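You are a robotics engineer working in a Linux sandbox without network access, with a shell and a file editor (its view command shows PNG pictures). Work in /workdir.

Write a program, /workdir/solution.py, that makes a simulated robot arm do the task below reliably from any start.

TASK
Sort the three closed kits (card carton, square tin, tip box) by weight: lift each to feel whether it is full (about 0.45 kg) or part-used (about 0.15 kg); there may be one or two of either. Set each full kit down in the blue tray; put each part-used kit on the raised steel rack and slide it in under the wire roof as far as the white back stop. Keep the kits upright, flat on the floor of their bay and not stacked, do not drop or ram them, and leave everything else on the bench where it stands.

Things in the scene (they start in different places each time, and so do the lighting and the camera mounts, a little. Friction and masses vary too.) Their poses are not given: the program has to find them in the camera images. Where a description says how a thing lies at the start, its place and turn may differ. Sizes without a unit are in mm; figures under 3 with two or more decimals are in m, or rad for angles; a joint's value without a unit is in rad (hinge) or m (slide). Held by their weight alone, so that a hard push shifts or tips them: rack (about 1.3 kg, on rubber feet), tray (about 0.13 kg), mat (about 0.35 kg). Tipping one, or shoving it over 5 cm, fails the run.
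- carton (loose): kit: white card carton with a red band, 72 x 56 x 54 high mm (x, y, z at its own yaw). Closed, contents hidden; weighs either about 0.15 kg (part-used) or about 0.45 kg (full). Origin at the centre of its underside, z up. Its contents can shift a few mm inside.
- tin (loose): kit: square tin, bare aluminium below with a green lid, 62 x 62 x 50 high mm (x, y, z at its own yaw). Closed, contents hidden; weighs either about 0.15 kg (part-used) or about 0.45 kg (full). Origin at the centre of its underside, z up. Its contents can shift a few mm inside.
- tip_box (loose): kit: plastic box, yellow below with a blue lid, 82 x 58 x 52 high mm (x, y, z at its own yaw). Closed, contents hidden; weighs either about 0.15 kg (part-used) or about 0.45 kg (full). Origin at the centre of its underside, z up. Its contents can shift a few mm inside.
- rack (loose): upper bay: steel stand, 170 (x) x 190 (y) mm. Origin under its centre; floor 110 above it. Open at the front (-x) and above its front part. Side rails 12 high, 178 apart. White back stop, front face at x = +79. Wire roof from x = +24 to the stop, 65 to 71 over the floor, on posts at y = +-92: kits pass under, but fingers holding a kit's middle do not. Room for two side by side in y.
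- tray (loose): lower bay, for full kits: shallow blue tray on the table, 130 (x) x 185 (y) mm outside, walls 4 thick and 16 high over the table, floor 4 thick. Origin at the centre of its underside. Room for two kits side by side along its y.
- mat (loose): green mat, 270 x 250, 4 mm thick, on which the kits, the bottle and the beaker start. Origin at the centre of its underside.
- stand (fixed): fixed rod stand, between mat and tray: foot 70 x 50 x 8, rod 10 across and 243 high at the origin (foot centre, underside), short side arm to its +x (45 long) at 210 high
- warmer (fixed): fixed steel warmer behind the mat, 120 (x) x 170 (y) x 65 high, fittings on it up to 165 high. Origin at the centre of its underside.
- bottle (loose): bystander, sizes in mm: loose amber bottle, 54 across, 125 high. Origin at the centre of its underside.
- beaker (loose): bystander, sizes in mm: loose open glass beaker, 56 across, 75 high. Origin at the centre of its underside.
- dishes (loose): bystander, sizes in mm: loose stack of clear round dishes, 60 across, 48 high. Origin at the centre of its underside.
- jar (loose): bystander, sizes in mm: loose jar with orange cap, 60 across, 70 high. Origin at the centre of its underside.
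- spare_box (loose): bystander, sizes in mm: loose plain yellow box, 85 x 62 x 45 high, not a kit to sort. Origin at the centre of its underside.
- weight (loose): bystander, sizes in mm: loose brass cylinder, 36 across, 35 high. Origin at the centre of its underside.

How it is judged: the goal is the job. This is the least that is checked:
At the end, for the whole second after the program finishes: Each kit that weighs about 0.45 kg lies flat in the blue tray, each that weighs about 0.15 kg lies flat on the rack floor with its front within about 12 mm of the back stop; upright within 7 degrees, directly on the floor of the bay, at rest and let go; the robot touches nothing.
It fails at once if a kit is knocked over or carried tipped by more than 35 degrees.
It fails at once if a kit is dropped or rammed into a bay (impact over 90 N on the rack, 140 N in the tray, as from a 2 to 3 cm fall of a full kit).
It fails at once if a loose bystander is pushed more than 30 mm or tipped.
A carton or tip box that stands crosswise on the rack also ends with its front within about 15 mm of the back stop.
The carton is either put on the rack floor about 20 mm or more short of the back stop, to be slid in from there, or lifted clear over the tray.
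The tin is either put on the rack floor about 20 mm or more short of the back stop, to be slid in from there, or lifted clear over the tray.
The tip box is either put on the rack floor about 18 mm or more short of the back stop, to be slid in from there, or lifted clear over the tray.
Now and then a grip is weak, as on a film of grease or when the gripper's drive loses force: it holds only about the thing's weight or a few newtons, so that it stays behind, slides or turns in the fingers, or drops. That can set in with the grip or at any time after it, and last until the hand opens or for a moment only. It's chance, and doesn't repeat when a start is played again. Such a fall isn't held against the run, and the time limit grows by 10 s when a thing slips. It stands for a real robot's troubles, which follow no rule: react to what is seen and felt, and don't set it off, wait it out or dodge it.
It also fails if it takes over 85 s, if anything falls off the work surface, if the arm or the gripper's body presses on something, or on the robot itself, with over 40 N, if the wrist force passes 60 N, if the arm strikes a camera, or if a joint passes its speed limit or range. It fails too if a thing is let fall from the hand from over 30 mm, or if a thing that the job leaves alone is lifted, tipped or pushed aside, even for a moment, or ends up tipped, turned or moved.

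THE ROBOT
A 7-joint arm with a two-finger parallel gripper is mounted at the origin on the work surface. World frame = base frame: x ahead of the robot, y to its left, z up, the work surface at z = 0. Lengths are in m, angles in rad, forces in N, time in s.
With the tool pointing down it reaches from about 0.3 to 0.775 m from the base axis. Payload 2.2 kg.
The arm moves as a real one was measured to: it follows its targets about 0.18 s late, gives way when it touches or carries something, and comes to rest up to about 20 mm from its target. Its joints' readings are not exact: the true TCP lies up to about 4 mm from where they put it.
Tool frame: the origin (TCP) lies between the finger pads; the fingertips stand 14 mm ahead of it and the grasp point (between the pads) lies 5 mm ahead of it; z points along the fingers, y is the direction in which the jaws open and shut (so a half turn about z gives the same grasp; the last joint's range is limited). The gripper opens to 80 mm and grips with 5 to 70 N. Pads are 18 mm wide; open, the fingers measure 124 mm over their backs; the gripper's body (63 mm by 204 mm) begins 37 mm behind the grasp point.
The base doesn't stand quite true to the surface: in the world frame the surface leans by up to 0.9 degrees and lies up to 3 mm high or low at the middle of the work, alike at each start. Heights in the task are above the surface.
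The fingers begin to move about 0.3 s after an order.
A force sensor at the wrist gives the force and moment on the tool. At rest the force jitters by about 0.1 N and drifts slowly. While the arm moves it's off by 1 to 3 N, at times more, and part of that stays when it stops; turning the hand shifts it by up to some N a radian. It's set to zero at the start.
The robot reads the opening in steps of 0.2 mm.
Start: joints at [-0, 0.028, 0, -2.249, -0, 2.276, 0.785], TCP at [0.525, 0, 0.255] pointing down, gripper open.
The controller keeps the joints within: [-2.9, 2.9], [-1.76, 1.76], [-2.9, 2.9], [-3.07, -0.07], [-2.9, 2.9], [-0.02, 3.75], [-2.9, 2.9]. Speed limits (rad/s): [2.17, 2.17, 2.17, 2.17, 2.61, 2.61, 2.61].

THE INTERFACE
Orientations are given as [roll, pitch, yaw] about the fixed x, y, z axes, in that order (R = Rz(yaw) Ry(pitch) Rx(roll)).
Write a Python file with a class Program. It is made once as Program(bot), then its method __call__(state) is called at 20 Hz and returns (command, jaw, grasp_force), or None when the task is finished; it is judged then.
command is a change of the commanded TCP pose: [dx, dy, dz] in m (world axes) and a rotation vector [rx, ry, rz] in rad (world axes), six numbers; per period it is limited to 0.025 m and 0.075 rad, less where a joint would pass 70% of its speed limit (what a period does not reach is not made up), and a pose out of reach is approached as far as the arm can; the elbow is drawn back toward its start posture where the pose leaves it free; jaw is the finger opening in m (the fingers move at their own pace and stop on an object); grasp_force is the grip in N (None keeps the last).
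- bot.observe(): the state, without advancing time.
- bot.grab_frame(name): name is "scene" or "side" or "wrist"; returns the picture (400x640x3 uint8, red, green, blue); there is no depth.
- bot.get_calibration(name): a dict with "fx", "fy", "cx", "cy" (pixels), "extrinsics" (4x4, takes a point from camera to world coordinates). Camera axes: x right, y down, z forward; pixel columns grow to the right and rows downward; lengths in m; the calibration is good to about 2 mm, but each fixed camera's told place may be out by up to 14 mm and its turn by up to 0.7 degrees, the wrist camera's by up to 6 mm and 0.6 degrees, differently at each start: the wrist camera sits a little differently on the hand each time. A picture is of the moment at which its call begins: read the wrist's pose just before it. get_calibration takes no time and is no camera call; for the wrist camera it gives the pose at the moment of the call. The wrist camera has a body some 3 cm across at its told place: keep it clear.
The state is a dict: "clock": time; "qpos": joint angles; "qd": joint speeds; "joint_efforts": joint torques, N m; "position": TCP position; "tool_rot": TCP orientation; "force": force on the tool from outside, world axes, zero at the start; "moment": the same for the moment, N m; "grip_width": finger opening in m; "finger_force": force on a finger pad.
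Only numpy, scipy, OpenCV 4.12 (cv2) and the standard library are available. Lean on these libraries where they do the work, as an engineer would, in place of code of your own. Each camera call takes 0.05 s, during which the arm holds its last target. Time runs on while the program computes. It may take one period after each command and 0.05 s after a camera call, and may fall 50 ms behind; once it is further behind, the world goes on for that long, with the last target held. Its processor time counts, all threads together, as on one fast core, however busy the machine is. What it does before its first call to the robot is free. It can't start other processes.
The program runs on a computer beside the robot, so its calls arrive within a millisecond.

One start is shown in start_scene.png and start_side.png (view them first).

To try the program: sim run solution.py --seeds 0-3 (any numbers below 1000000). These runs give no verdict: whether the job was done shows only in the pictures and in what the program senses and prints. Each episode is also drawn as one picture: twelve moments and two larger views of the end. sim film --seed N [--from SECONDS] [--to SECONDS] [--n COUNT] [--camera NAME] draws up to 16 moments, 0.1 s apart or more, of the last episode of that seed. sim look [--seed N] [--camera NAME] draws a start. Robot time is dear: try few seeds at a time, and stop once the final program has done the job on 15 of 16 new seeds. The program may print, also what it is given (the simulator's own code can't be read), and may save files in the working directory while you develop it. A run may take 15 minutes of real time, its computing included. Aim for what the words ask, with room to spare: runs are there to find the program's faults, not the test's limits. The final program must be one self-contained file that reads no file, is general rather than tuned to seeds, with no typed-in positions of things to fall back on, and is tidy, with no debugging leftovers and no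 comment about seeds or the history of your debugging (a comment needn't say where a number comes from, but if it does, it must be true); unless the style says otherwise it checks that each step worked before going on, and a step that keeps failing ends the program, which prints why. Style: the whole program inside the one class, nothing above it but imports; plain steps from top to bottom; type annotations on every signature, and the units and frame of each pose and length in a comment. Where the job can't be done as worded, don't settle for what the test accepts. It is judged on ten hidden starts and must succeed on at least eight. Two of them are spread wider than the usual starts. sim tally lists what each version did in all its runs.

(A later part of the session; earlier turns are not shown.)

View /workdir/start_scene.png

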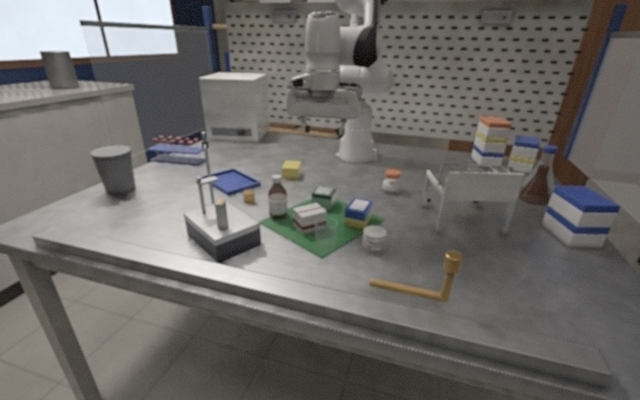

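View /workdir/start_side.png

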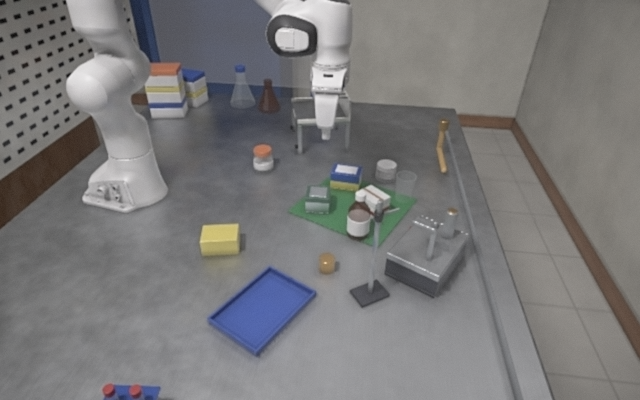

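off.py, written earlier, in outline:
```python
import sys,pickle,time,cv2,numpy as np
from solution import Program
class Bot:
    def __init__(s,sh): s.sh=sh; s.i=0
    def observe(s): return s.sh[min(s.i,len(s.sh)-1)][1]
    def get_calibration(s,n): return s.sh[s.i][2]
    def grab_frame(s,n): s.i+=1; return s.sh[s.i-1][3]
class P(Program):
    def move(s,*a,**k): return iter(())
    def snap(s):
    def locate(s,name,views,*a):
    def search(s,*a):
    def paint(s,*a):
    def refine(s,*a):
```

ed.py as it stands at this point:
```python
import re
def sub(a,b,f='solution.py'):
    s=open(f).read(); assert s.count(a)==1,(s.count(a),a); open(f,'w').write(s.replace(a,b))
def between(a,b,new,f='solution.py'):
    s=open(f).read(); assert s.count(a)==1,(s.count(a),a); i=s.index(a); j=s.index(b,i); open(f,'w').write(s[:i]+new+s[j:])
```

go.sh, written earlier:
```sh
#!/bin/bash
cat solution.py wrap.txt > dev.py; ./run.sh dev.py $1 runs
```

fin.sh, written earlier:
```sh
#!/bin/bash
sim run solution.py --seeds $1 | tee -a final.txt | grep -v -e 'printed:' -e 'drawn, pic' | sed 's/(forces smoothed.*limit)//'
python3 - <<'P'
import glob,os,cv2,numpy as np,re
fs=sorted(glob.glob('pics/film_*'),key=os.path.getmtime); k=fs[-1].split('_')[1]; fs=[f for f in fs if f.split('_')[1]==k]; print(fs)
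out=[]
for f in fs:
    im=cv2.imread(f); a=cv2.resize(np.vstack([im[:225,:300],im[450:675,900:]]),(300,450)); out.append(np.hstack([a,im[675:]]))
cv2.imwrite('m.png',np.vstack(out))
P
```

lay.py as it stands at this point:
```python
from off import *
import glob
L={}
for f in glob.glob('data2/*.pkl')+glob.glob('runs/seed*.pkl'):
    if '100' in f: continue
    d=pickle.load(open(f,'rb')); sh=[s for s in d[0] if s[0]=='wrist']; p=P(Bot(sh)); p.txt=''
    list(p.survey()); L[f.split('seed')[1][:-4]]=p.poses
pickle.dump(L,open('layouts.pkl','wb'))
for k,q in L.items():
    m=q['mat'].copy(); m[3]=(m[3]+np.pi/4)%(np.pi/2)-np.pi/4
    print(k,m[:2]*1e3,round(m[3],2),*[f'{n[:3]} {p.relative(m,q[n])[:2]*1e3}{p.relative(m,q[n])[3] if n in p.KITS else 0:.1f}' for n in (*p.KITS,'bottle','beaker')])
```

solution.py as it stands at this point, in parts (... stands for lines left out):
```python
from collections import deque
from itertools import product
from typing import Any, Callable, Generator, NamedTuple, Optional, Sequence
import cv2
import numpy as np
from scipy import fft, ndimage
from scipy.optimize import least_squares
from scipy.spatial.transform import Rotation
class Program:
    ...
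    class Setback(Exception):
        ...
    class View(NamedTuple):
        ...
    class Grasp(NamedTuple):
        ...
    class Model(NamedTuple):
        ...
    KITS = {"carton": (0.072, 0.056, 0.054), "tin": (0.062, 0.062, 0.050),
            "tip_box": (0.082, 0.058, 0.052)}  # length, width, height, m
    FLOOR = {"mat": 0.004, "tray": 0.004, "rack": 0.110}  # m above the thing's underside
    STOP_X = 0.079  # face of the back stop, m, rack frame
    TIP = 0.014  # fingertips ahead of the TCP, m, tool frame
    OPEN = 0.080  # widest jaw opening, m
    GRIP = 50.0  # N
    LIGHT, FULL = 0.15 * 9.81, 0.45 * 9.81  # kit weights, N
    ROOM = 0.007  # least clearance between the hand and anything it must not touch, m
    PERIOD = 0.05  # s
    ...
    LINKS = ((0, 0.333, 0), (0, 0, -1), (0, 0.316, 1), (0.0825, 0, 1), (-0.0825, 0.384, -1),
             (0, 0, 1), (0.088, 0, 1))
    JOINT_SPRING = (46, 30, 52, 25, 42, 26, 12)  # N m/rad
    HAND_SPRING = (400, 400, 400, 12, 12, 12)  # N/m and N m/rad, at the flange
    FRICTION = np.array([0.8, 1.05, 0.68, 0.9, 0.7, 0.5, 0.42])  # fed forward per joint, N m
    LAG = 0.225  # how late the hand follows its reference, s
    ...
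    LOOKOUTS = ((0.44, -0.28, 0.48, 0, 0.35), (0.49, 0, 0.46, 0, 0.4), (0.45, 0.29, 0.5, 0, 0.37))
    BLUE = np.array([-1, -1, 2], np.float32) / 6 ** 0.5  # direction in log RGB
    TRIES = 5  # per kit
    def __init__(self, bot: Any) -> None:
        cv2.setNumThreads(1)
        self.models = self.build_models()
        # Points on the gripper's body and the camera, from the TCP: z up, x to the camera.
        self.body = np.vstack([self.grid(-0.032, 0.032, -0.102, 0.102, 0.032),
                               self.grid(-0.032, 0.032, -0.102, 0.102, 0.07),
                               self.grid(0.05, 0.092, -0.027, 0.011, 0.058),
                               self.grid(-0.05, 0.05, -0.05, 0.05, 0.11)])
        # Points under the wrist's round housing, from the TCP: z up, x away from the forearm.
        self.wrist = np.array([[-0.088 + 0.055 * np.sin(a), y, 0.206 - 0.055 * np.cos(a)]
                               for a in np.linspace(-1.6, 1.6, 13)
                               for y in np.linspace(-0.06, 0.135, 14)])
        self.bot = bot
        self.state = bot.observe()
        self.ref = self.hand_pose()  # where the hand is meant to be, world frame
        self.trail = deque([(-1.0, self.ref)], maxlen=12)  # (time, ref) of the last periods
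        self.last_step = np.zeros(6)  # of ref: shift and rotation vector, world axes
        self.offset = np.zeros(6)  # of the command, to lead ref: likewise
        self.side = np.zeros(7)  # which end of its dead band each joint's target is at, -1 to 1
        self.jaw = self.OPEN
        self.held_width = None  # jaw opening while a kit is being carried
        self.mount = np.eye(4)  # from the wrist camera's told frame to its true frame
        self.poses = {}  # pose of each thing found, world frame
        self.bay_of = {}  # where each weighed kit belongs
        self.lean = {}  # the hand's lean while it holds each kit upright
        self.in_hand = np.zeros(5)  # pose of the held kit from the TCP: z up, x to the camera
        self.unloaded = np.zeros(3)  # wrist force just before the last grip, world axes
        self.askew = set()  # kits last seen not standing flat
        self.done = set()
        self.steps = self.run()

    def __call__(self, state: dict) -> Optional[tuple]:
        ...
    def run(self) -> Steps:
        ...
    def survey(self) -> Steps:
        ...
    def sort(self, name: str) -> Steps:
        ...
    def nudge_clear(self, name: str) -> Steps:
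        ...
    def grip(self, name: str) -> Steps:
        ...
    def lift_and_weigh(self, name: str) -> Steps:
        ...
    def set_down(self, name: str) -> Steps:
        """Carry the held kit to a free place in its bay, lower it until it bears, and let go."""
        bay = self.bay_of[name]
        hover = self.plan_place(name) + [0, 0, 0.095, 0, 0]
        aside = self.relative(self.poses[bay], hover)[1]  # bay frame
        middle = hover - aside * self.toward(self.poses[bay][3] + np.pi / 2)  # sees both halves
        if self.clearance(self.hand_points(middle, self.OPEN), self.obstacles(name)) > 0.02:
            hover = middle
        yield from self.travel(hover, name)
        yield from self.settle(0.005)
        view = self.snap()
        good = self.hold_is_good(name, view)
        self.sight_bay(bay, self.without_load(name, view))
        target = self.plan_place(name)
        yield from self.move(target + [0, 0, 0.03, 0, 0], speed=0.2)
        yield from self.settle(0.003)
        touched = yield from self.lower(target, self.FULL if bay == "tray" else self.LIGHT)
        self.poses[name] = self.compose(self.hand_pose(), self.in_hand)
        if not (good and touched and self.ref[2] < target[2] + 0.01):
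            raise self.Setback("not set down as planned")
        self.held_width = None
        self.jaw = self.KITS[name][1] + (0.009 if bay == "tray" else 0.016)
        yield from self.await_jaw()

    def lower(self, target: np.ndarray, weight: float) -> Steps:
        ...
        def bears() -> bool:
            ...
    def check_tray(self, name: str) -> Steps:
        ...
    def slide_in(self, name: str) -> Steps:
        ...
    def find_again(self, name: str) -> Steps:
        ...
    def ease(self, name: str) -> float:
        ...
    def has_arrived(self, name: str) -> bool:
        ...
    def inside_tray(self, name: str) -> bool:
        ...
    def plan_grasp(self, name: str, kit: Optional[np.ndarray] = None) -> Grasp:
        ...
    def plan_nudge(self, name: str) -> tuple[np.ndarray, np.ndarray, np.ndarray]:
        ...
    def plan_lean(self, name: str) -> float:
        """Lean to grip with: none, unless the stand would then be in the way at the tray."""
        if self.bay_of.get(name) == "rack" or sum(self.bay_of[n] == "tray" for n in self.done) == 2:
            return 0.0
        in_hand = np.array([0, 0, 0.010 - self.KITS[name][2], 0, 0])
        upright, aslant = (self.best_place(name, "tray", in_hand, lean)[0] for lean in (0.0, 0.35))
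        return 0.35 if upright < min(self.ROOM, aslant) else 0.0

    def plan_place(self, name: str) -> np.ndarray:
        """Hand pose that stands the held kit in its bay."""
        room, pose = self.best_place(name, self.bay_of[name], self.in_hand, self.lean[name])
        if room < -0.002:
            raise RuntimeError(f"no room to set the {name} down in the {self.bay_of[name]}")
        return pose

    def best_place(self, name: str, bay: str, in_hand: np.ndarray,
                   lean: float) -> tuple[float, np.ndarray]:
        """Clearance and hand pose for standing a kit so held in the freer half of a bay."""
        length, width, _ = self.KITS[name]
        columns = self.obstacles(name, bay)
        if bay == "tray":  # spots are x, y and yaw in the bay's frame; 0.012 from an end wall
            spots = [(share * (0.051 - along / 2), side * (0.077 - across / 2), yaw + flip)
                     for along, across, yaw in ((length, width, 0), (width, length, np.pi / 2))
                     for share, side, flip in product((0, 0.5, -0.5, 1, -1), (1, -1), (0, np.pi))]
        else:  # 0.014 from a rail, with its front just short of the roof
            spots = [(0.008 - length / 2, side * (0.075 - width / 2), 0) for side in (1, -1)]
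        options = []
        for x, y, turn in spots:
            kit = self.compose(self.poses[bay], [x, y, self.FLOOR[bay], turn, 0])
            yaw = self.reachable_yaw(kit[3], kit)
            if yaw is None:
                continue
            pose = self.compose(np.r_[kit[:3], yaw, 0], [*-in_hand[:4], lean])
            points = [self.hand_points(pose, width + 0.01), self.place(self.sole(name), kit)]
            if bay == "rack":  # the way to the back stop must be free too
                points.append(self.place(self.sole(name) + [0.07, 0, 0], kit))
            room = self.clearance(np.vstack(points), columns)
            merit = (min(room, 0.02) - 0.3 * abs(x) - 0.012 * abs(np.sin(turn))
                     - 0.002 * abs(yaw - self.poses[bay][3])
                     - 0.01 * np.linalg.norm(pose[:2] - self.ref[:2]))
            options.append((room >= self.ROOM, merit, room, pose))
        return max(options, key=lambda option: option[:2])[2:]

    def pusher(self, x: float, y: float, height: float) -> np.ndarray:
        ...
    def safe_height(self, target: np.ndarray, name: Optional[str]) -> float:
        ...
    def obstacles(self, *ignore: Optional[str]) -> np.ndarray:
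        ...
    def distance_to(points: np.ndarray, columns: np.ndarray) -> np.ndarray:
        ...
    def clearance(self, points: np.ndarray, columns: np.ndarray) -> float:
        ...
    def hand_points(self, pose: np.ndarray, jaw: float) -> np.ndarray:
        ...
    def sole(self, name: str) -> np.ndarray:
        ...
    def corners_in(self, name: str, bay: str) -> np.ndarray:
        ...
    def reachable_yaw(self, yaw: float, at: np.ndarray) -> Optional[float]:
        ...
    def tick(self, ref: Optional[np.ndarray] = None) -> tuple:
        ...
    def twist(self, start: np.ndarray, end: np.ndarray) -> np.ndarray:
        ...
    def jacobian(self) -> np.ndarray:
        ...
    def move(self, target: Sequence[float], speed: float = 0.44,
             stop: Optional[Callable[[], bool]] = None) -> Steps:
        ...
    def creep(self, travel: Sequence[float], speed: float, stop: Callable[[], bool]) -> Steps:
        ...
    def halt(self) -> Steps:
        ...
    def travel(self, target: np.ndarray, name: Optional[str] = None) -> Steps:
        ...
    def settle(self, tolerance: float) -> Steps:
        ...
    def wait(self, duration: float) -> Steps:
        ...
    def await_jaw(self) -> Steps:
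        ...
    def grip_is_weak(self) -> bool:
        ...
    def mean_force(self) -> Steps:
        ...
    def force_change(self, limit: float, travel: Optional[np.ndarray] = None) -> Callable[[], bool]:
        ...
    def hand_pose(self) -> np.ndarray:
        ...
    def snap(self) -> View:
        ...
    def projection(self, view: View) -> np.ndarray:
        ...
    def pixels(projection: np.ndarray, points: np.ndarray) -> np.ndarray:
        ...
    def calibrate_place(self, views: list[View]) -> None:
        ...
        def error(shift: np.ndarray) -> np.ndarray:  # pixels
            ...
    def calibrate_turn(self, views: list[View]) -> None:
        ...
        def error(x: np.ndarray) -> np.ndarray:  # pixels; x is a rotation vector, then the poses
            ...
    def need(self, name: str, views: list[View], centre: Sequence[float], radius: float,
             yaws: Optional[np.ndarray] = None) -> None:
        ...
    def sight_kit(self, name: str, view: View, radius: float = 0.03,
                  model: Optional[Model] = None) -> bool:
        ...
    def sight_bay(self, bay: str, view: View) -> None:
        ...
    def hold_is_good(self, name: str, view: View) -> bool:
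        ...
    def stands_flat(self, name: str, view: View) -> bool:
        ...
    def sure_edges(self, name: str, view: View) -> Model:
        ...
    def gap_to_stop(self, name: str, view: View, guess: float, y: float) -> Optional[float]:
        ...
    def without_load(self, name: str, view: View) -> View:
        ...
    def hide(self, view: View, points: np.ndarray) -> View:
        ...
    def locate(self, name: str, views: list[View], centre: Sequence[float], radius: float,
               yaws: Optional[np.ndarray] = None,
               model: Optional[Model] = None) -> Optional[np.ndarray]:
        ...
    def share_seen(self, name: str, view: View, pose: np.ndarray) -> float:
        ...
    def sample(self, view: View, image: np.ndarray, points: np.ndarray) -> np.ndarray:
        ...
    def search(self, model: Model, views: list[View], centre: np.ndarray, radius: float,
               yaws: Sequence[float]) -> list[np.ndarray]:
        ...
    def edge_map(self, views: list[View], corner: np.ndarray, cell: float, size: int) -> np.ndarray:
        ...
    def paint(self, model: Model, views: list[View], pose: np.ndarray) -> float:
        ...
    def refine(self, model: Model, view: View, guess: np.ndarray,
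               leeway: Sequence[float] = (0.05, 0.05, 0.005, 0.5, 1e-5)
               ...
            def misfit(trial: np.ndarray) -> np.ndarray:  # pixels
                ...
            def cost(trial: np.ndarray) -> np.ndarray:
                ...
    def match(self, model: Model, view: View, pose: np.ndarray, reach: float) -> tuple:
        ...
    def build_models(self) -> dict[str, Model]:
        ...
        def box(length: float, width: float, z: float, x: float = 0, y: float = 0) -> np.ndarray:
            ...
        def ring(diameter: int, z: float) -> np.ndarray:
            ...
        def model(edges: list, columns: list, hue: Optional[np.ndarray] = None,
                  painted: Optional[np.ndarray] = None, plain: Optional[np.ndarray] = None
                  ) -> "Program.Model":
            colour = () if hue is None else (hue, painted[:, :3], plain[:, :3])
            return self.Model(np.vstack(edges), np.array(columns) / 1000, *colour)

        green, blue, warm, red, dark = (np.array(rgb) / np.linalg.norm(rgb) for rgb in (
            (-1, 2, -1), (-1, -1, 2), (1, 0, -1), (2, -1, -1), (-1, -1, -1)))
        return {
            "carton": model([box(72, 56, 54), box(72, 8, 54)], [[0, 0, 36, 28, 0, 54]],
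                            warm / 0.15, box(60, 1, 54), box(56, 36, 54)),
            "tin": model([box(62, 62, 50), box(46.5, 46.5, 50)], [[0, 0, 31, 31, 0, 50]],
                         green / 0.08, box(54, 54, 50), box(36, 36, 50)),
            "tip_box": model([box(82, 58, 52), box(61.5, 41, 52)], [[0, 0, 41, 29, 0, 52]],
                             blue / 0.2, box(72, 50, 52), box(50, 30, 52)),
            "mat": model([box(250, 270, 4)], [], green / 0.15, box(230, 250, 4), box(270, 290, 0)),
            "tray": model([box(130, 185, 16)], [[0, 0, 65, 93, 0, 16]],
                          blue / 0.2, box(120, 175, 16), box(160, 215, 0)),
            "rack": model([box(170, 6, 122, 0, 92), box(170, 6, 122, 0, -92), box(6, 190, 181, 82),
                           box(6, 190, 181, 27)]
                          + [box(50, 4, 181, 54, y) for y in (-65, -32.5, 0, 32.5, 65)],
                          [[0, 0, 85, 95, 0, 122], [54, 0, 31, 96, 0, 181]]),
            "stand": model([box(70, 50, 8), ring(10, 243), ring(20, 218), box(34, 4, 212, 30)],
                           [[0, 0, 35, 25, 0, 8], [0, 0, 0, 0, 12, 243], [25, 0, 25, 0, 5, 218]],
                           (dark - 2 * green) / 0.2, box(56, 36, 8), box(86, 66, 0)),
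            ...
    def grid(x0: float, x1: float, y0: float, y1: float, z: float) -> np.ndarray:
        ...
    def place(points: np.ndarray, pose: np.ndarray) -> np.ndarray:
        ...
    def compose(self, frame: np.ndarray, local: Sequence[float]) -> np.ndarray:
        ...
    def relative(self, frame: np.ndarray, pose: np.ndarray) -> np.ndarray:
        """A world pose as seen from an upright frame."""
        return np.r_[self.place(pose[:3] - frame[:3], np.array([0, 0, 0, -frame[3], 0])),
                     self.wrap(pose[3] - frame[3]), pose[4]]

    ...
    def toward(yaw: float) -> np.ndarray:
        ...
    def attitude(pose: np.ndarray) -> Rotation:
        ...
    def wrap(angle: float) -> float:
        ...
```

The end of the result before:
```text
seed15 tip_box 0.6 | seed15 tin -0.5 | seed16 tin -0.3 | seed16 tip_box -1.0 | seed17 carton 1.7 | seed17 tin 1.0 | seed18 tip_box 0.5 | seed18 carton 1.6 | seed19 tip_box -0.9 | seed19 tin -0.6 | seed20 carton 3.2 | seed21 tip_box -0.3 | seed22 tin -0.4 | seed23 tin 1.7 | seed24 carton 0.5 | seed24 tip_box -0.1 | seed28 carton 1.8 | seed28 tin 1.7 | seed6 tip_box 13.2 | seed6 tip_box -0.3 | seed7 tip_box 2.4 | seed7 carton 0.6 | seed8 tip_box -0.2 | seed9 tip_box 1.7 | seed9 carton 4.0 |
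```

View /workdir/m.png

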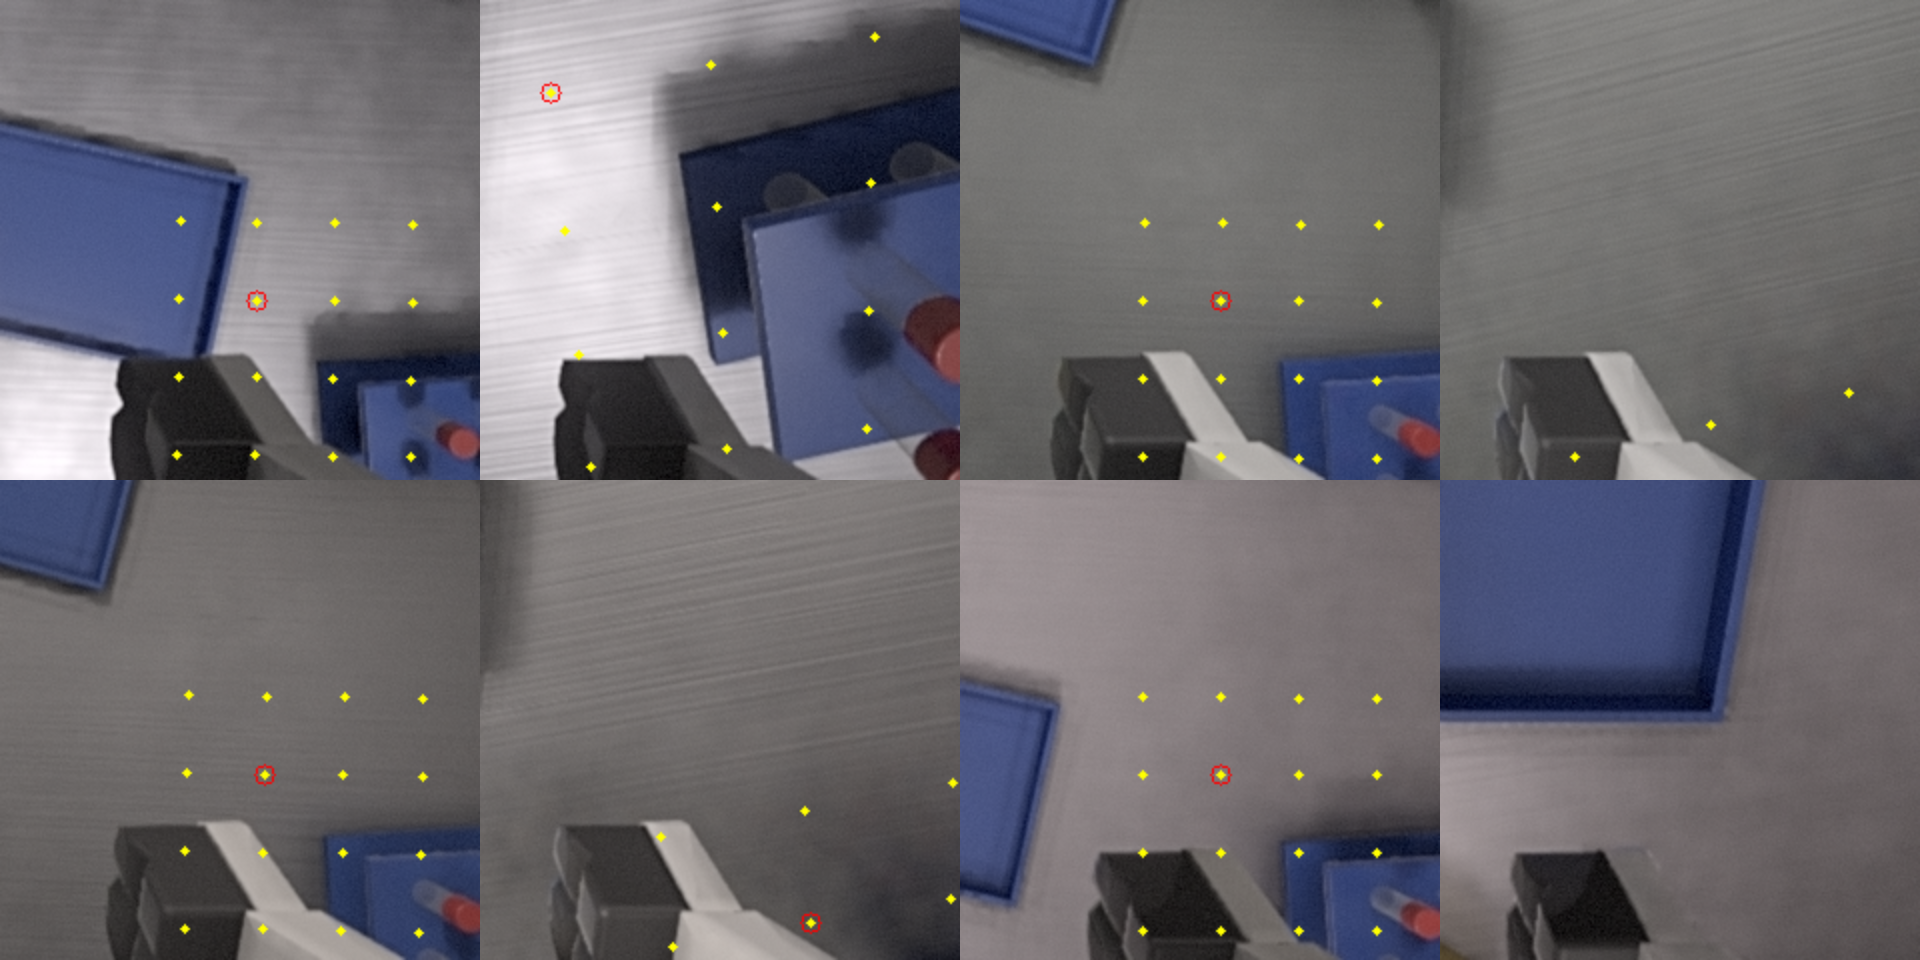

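```bash
cd /workdir && awk 'length>100{print FNR": "$0}' solution.py; rm -f final.txt; md5sum solution.py; ./fin.sh 29-32
```

View /workdir/m.png

```text
303ee830737a0fab2f57ede66df634d7  solution.py
seed 29: ran (6.63 s, 1.18 s of it while the program computed)
  peaks : {'wrist_N': 2.3, 'joint_speed': 0.34}
    stopped: cannot find the stand
seed 30: ran (50.49 s, 1.54 s of it while the program computed)
  peaks : {'wrist_N': 6.95, 'joint_speed': 0.65}
    tip_box: weighs 1.48 N
    tip_box: seen -0.000 m from the back stop
    tip_box: in the rack at 20.9 s
    carton: weighs 4.56 N
    carton: in the tray at 33.8 s
    tin: weighs 1.33 N
    tin: seen -0.000 m from the back stop
    tin: in the rack at 49.1 s
seed 31: ran (60.27 s, 2.07 s of it while the program computed)
  peaks : {'wrist_N': 10.48, 'joint_speed': 0.72}
    tin: weighs 4.37 N
    tin: in the tray at 19.0 s
    carton: weighs 1.82 N
    carton: seen 0.002 m from the back stop
    carton: in the rack at 36.3 s
    tip_box: weighs 4.47 N
    tip_box: not set down as planned
    stopped: no room to grip or to nudge the tip_box
seed 32: ran (56.31 s, 2.11 s of it while the program computed)
  peaks : {'wrist_N': 7.39, 'joint_speed': 0.7}
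    tip_box: weighs 1.62 N
    tip_box: seen 0.001 m from the back stop
    tip_box: in the rack at 21.4 s
    tin: weighs 4.66 N
    tin: in the tray at 34.6 s
    carton: weighs 4.70 N
    carton: in the tray at 55.0 s
4 run
['pics/film_49_29.png', 'pics/film_49_30.png', 'pics/film_49_31.png', 'pics/film_49_32.png']
```

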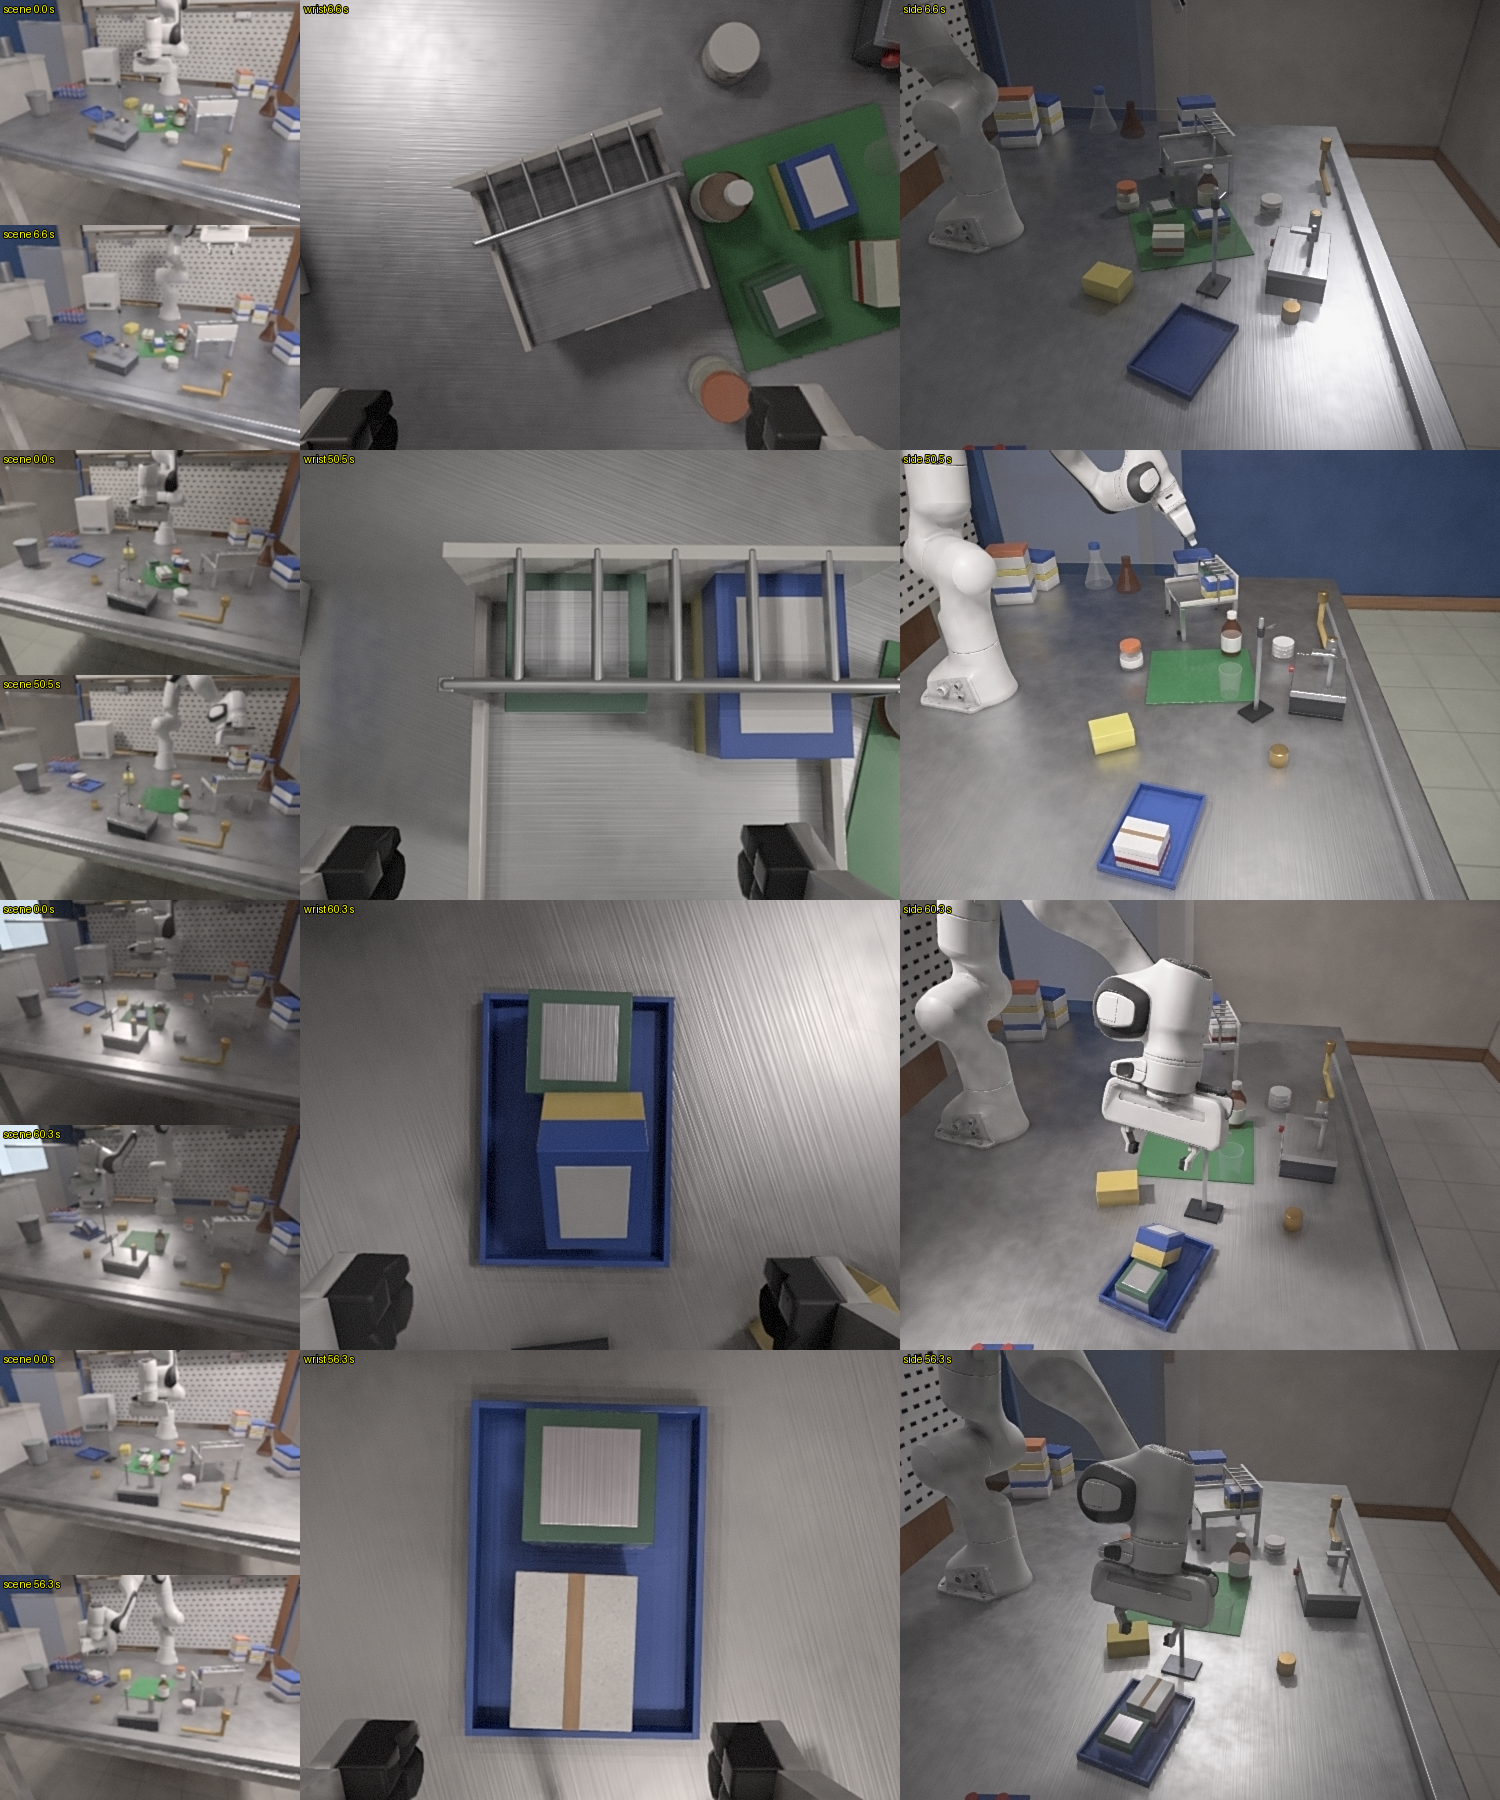

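```bash
cd /workdir && ./go.sh 29,31 | grep -v peaks; export OMP_NUM_THREADS=1; python3 lg.py 31 im | tail -12; cp m.png a.png; python3 - <<'E'
from off import *
sh=pickle.load(open('runs/seed29.pkl','rb'))[0]; p=P(Bot(sh)); p.txt=''
try: list(p.survey())
except RuntimeError as e: print(e)
print(p.txt[p.txt.find('|tray'):]); V=[p.V[2],p.V[1]]; m=p.models['stand']; c=(p.poses['mat'][:3]+p.poses['tray'][:3])*[.5,.5,0]
for q in p.search(m,V,c,.28,np.arange(-1.5,1.6,.1))[:8]: print(q[:4]*1e3,round(p.paint(m,V,q),2),p.clearance(q[None],p.obstacles()),[round(p.refine(m,v,q)[1],2) for v in V])
p.poses['stand']=p.search(m,V,c,.28,np.arange(-1.5,1.6,.1))[0]
cv2.imwrite('m.png',cv2.resize(np.hstack([draw(p,p.V[i],sh[i][3]) for i in (2,1)]),None,fx=1.5,fy=1.5))
E
```

View /workdir/m.png

View /workdir/a.png

```text
seed 29: ran (6.48 s, 1.03 s of it while the program computed)
    stopped: cannot find the stand
seed 31: ran (59.73 s, 1.58 s of it while the program computed)
    tin: weighs 4.47 N
    tin: in the tray at 18.9 s
    carton: weighs 1.48 N
    carton: seen 0.002 m from the back stop
    carton: in the rack at 36.0 s
    tip_box: weighs 4.05 N
    tip_box: not set down as planned
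    stopped: no room to grip or to nudge the tip_box
2 run
3 4.1 warmer [751.8 -27.7   0.0] (array([771.9, -39.9,  -2.3]), np.float64(-0.123)) 1.0
4 7.4 tin [ 446.8   46.7    3.6] (array([ 446.2,   48.7,    5.6]), np.float64(1.472)) 0.98
6 14.5 tray [ 470.1 -408.7    3.7] (array([ 477.5, -408.6,   -1.4]), np.float64(-0.356)) 1.0
7 18.9 tray [ 477.5 -408.6   -1.4] (array([ 477.5, -409.4,   -1.5]), np.float64(-0.36)) 0.99
7 18.9 tin [ 463.1 -450.6    1.9] (array([ 460.9, -452.9,    2.9]), np.float64(-0.364)) 1.0
8 21.4 carton [447.3 -86.0   4.7] (array([451.1, -83.7,   7.5]), np.float64(-0.139)) 1.0
10 27.6 rack [ 498.4  397.7    6.2] (array([ 492.3,  397.6,    5.3]), np.float64(0.214)) 0.87
11 36.0 rack [ 492.3  397.6    5.3] (array([ 490.3,  402.5,    4.8]), np.float64(0.222)) 0.78
11 36.0 carton [ 535.0  363.0  114.8] (array([ 541.9,  361.7,  119.9]), np.float64(0.231)) 0.97
12 44.5 tip_box [495.7 -41.7   3.5] (array([498.0, -32.0,   7.2]), np.float64(0.188)) 1.0
14 51.4 tray [ 477.5 -409.4   -1.5] (array([ 472.5, -409.8,   -3.0]), np.float64(-0.36)) 1.0
15 58.1 tip_box [ 481.2 -376.8    4.0] (array([ 476.1, -368.8,    5.0]), np.float64(-0.327)) 0.7
cannot find the stand
|tray p3.52 u0.99 |bottle u0.75 |stand p0.85 p-2.36 p-1.03 p-1.91 p-1.22 p-7.13 u0.39 u0.45 NONE
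[ 563.2 -170.4    0.  1100. ] 0.84 0.09258338436740543 [np.float64(0.91), np.float64(0.8)]
[  405.2    95.6     0.  -1200. ] -1.82 -0.008603175102535235 [np.float64(0.67), np.float64(0.69)]
[453.2 -42.4   0.  100. ] -0.13 -0.023507728018441254 [np.float64(0.53), np.float64(0.51)]
[421.2 -96.4   0.  400. ] -2.27 0.019083382092196125 [np.float64(0.61), np.float64(0.59)]
[435.2   3.6   0.  400. ] -2.53 0.02366077641893691 [np.float64(0.53), np.float64(0.44)]
[419.2  53.6   0.  500. ] 0.24 -0.009316610381220183 [np.float64(0.5), np.float64(0.67)]
[421.2  77.6   0.  200. ] -1.3 -0.02758371521297543 [np.float64(0.47), np.float64(0.58)]
[429.2  29.6   0.  200. ] -1.35 0.01667816574050727 [np.float64(0.52), np.float64(0.56)]
```

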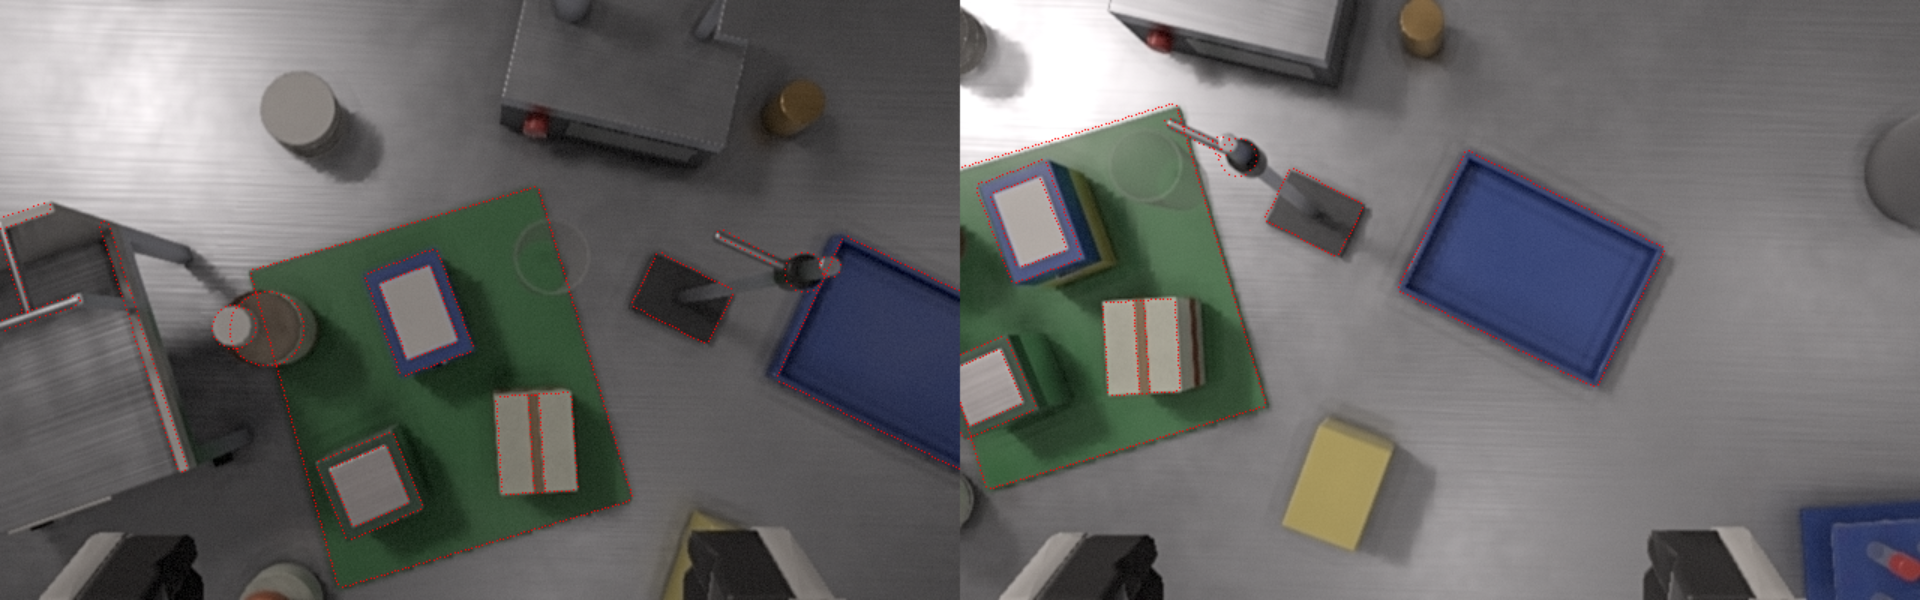

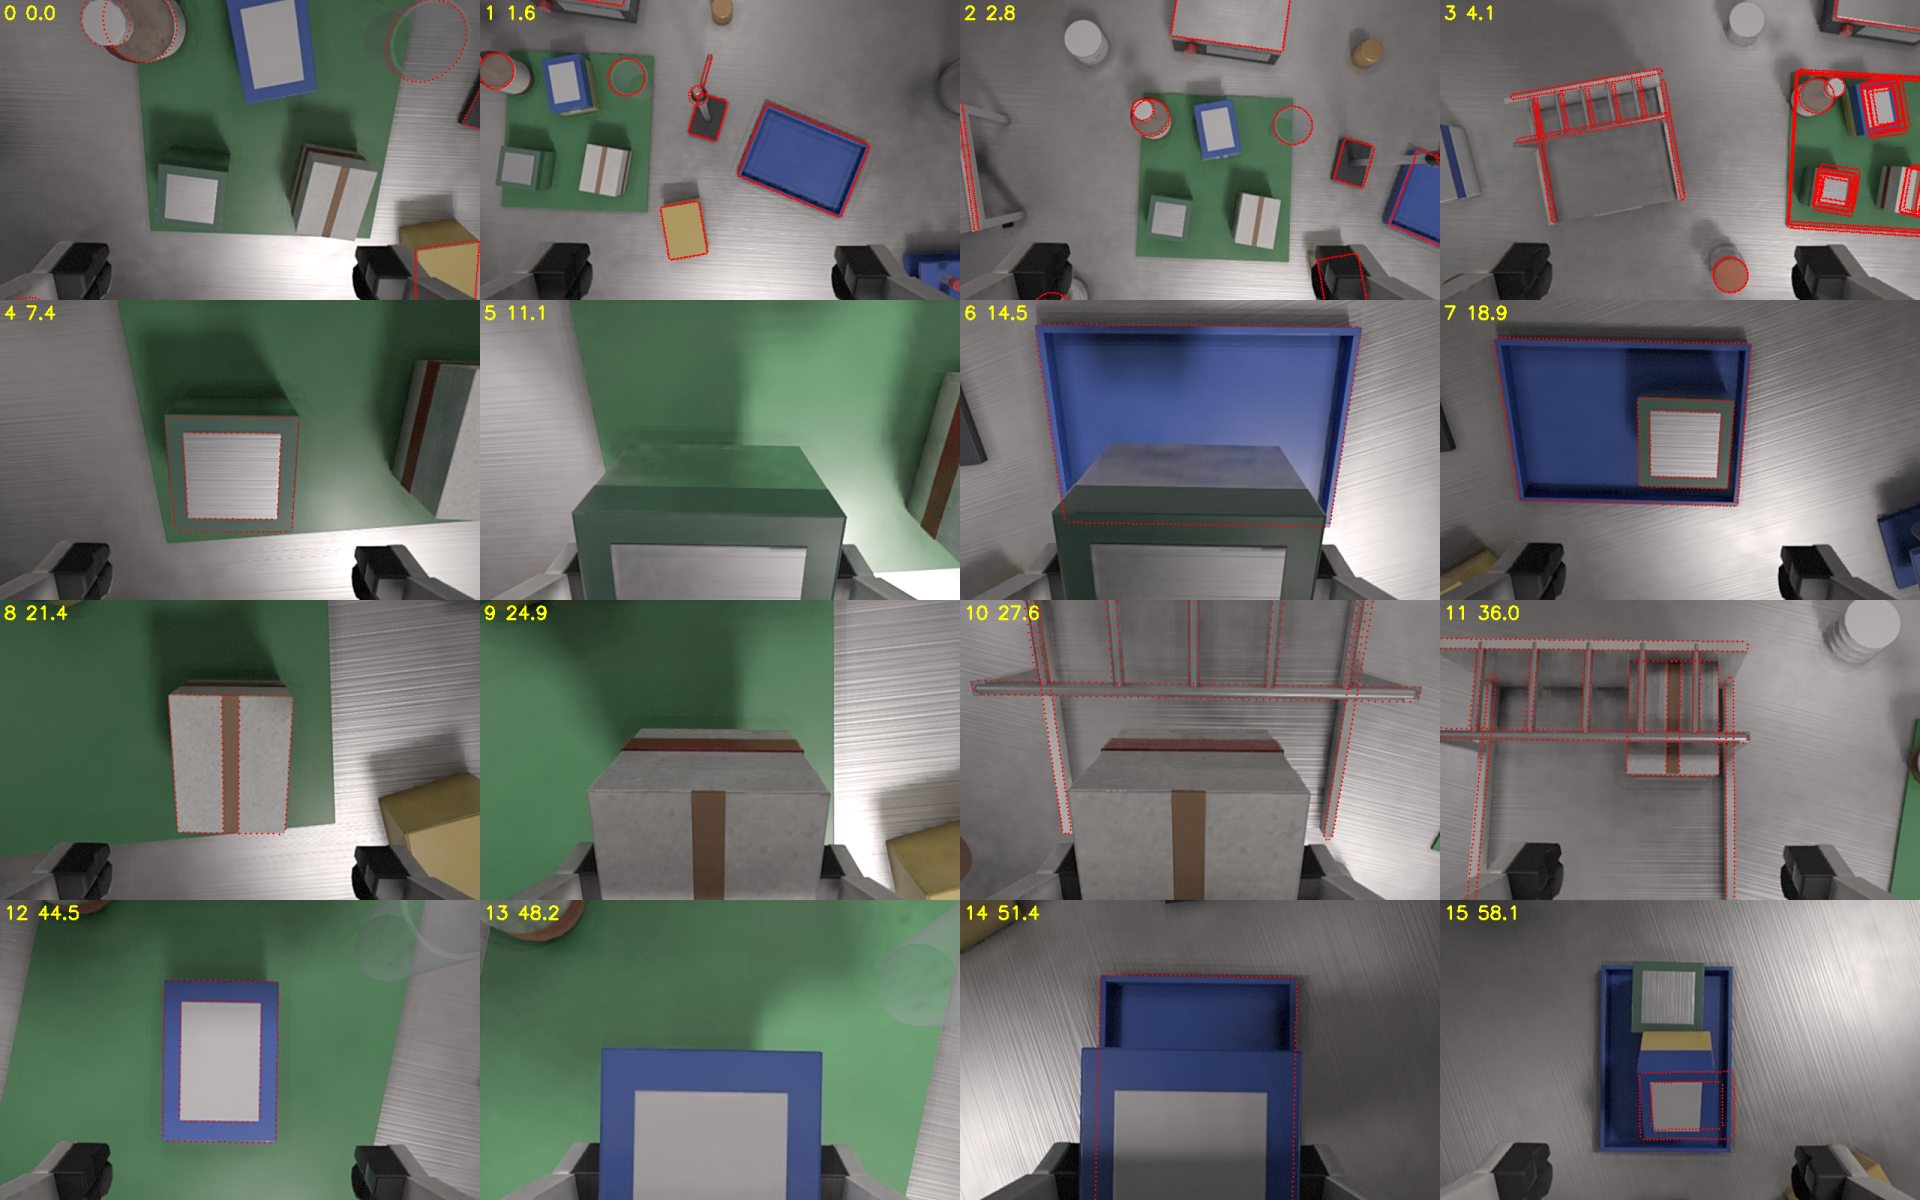

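```bash
cd /workdir && cat > e10.py <<'E'
from ed import *
sub("(dark - 2 * green) / 0.2","(dark - 2 * green) / 0.05")
sub("self.wrap(pose[3] - frame[3]), pose[4]]","pose[3] - frame[3], pose[4]]")
between('''        hover = self.plan_place(name) + [0''','''        self.held_width = None
        self.jaw = self.KITS''','''        room, target = self.plan_place(name, bay, self.in_hand, self.lean[name])
        if room < -0.002:
            raise RuntimeError(f"no room to set the {name} down in the {bay}")
        spot = self.relative(self.poses[bay], target)  # hand pose, bay frame
        hover = self.compose(self.poses[bay], spot * [1, 0, 1, 1, 1]) + [0, 0, 0.095, 0, 0]
        if self.clearance(self.hand_points(hover, self.OPEN), self.obstacles(name)) < 0.02:
            hover[:2] = target[:2]  # the middle has the better view, but no room
        yield from self.travel(hover, name)
        yield from self.settle(0.005)
        view = self.snap()
        good = self.hold_is_good(name, view)
        self.sight_bay(bay, self.without_load(name, view))

        for inward in (0.0, 0.007):  # if it bears too soon, it may be on a wall or a rail
            target = self.compose(self.poses[bay], spot - [0, inward * np.sign(spot[1]), 0, 0, 0])
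            yield from self.move(target + [0, 0, 0.03, 0, 0], speed=0.2)
            yield from self.settle(0.003)
            touched = yield from self.lower(target, self.FULL if bay == "tray" else self.LIGHT)
            too_soon = self.ref[2] > target[2] + 0.009
            if not (too_soon and good) or self.grip_is_weak():
                break
        self.poses[name] = self.compose(self.hand_pose(), self.in_hand)
        if too_soon or not (good and touched):
            raise self.Setback("not set down as planned")
''')
between('''    def plan_place(self, name: str) -> np''','''    def best_place(''','')
sub("def best_place(","def plan_place(")
sub("self.best_place(","self.plan_place(")
sub("return 0.35 if upright < min(self.ROOM, aslant) else 0.0","return 0.35 if upright < min(self.ROOM, aslant - 0.004) else 0.0")
sub("self.hand_points(pose, width + 0.01), self.place","self.hand_points(pose, width), self.place")
sub("merit = (min(room, 0.02) - 0.3 * abs(x) - 0.012 * abs(np.sin(turn))","merit = (min(room, 0.02) - 0.3 * abs(x) - 0.015 * abs(np.sin(turn))")
E
python3 e10.py; cat > pm.py <<'E'
from off import *
import glob
class Q(P):
    def snap(s):
        v=Program.snap(s) if s.bot.i<s.n else s.V[3]; s.V=getattr(s,'V',[])+[v]; return v
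    def locate(s,name,views,c,r,*a):
        s.pl=[]; s.su=[]; q=Program.locate(s,name,views,c,r,*a)
        if r>.09: s.rec[name]=(s.pl[-1] if s.pl and q is not None else np.nan,max(s.pl[:-1],default=-9),s.su[-1] if q is not None else 0,max(s.su[:-1],default=0),q)
        return q
    def paint(s,*a): r=Program.paint(s,*a); s.pl.append(r); return r
    def refine(s,*a): r=Program.refine(s,*a); s.su.append(r[1]); return r
R={}; L=pickle.load(open('layouts.pkl','rb'))
for f in sorted(glob.glob('runs/seed*.pkl')+glob.glob('data2/*.pkl')):
    d=pickle.load(open(f,'rb')); sh=[s for s in d[0] if s[0]=='wrist']; p=Q(Bot(sh)); p.rec={}
    p.n=4 if len(d)<3 else 1+max(k for k,n,*_ in d[2] if n=='mat')
    try: list(p.survey())
    except RuntimeError as e: print(f,e); continue
    k=f.split('seed')[1][:-4]
    if k in L:
        for n in p.poses:
            if n in L[k] and np.linalg.norm((p.poses[n]-L[k][n])[:2])>.01: print(f,n,'differs')
    L[k]=dict(p.poses)
    for n,r in p.rec.items(): R.setdefault(n,[]).append(r[:4])
    s=''
    p.ref=np.array([.5,0,.1,0,0])
    for a,b in (('tin','tip_box'),('carton','tin')):
        p.done=set(); p.bay_of={}; p.poses=dict(L[k])
        for n in (a,b):
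            lean=p.plan_lean(n); ih=np.array([0,0,.01-p.KITS[n][2],0,0]); room,q=p.plan_place(n,'tray',ih,lean); r=p.relative(p.poses['tray'],q)
            p.poses[n]=p.compose(q,ih); p.done.add(n); p.bay_of[n]='tray'; s+=f' | {lean:.2f} {room*1e3:4.0f} {r[0]*1e3:3.0f} {r[1]*1e3:3.0f} {r[3]:4.1f}'
    print(f'{k:3}',s)
pickle.dump(L,open('layouts.pkl','wb'))
np.set_printoptions(precision=2)
for n,r in R.items(): r=np.array(r); print(f'{n:9} paint',np.sort(r[:,0])[:3],'rejected',np.sort(r[:,1])[-2:],'support',np.sort(r[:,2])[:3],'rejected',r[:,3].max().round(2))
E
OMP_NUM_THREADS=1 python3 pm.py
```

```text
data2/seed10.pkl spare_box differs
10   | 0.00   41  -0  46 -0.0 | 0.00   12   0 -48  0.0 | 0.00   58  -0  49  0.0 | 0.00   14   0 -46  0.0
11   | 0.00   33   0  46  0.0 | 0.00   12   0 -48  0.0 | 0.00   30   0  49  0.0 | 0.00   14   0 -46  0.0
12   | 0.00   55   0  46  0.0 | 0.00   12   0 -48 -0.0 | 0.00   54   0  49 -0.0 | 0.00   14  -0 -46  0.0
13   | 0.00   40   0  46 -0.0 | 0.00   12  -0 -48  0.0 | 0.00   72   0  49  0.0 | 0.00   14  -0 -46  0.0
14   | 0.00   30   0  46  0.0 | 0.00   12   0 -48  0.0 | 0.00   28  -0  49 -0.0 | 0.00   14  -0 -46  0.0
3    | 0.00   32  -0  46 -0.0 | 0.00   12   0 -48  0.0 | 0.00   71  -0  49 -0.0 | 0.00   14   0 -46 -0.0
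4    | 0.00   87  -0 -46 -0.0 | 0.00   12  -0  48  0.0 | 0.00   23  -0  49  0.0 | 0.00   14  -0 -46 -0.0
5    | 0.00   45   0  46 -0.0 | 0.00   12   0 -48  0.0 | 0.00   44   0  49  0.0 | 0.00   14  -0 -46  0.0
6    | 0.00   52  -0  46  0.0 | 0.00   12  -0 -48  0.0 | 0.00   51   0  49  0.0 | 0.00   14   0 -46  0.0
7    | 0.00   23  20 -46 -0.0 | 0.35   11  -0  48  3.1 | 0.00   22  15 -49  0.0 | 0.35   21   0  46  1.6
8    | 0.00   32  -0  46  0.0 | 0.00   12  -0 -48 -0.0 | 0.00   36   0  49 -0.0 | 0.00   14   0 -46  0.0
data2/seed9.pkl spare_box differs
9    | 0.00   55   0  46 -0.0 | 0.00   12   0 -48  0.0 | 0.00   38   0  49 -0.0 | 0.00   14   0 -46 -0.0
15   | 0.00   72  -0  46  0.0 | 0.00   12  -0 -48  0.0 | 0.00   69   0  49  0.0 | 0.00   14   0 -46 -0.0
16   | 0.00   24   0  46  0.0 | 0.00   12  -0 -48  0.0 | 0.00   23  -0  49 -0.0 | 0.00   14  -0 -46 -0.0
17   | 0.00   29  -0  46  0.0 | 0.00   12   0 -48  0.0 | 0.00   26   0  49 -0.0 | 0.00   14   0 -46  0.0
18   | 0.00   70   0  46  0.0 | 0.00   12  -0 -48  0.0 | 0.00   71   0  49 -0.0 | 0.00   14  -0 -46  0.0
19   | 0.00   74   0 -46  0.0 | 0.00   11 -10  48  0.0 | 0.00   77  -0 -49  0.0 | 0.00   14 -20  46 -0.0
20   | 0.00   53   0  46  0.0 | 0.00   12   0 -48  0.0 | 0.00   50   0  49 -0.0 | 0.00   14  -0 -46 -0.0
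21   | 0.00   88   0  46  0.0 | 0.00   12  -0 -48  0.0 | 0.00   86   0  49  0.0 | 0.00   14  -0 -46  0.0
22   | 0.00   21 -20 -46  0.0 | 0.35   10   0  36  1.6 | 0.00   20 -15 -49 -0.0 | 0.35   17   0  46  1.6
23   | 0.00   57  -0  46  0.0 | 0.00   12  -0 -48 -0.0 | 0.00   51   0  49  0.0 | 0.00   14   0 -46  0.0
24   | 0.00   63  -0  46  0.0 | 0.00   12  -0 -48 -0.0 | 0.00   60  -0  49 -0.0 | 0.00   14   0 -46  0.0
28   | 0.00   57   0  46  0.0 | 0.00   12   0 -48 -0.0 | 0.00   56   0  49  0.0 | 0.00   14  -0 -46  0.0
29   | 0.00   71  -0 -46 -0.0 | 0.35   11   0  48  0.0 | 0.00   73  -0 -49 -0.0 | 0.35   13 -20  46  0.0
31   | 0.00   58   0 -46 -0.0 | 0.00    9 -22  36  1.6 | 0.00   60   0 -49  0.0 | 0.00   12 -20  46  0.0
6    | 0.00   51  -0  46  0.0 | 0.00   12  -0 -48  0.0 | 0.00   50   0  49 -0.0 | 0.00   14   0 -46 -0.0
7    | 0.00   18  10 -46  0.0 | 0.35   11  -0  48  3.1 | 0.00   19   8 -49 -0.0 | 0.35   24  -0  46  1.6
8    | 0.00   30   0  46 -0.0 | 0.00   12   0 -48 -0.0 | 0.00   34   0  49 -0.0 | 0.00   14  -0 -46 -0.0
runs/seed9.pkl spare_box differs
9    | 0.00   55   0  46  0.0 | 0.00   12   0 -48 -0.0 | 0.00   38  -0  49  0.0 | 0.00   14  -0 -46  0.0
rack      paint [nan nan nan] rejected [-9. -9.] support [0.78 0.78 0.83] rejected 0.0
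mat       paint [2.63 2.65 2.9 ] rejected [-9. -9.] support [0.88 0.9  0.91] rejected 0.0
carton    paint [2.28 2.56 2.73] rejected [-9. -9.] support [0.77 0.81 0.83] rejected 0.0
tin       paint [2.63 2.76 2.8 ] rejected [-9. -9.] support [0.92 0.93 0.96] rejected 0.0
tip_box   paint [2.1  3.08 3.18] rejected [-9. -9.] support [0.75 0.78 0.83] rejected 0.0
tray      paint [3.3  3.34 3.34] rejected [-9. -9.] support [0.95 0.95 0.99] rejected 0.0
bottle    paint [nan nan nan] rejected [-9. -9.] support [0.69 0.69 0.7 ] rejected 0.0
stand     paint [3.39 4.82 9.43] rejected [-9. -9.] support [0.68 0.71 0.76] rejected 0.0
beaker    paint [nan nan nan] rejected [-9. -9.] support [0.67 0.82 0.82] rejected 0.0
jar       paint [1.54 1.64 1.74] rejected [1.09 1.11] support [0. 0. 0.] rejected 0.28
spare_box paint [1.17 1.43 1.46] rejected [0.03 0.04] support [0. 0. 0.] rejected 0.0
warmer    paint [1.08 2.73 2.9 ] rejected [0.47 1.34] support [0.68 0.75 0.75] rejected 0.47
```

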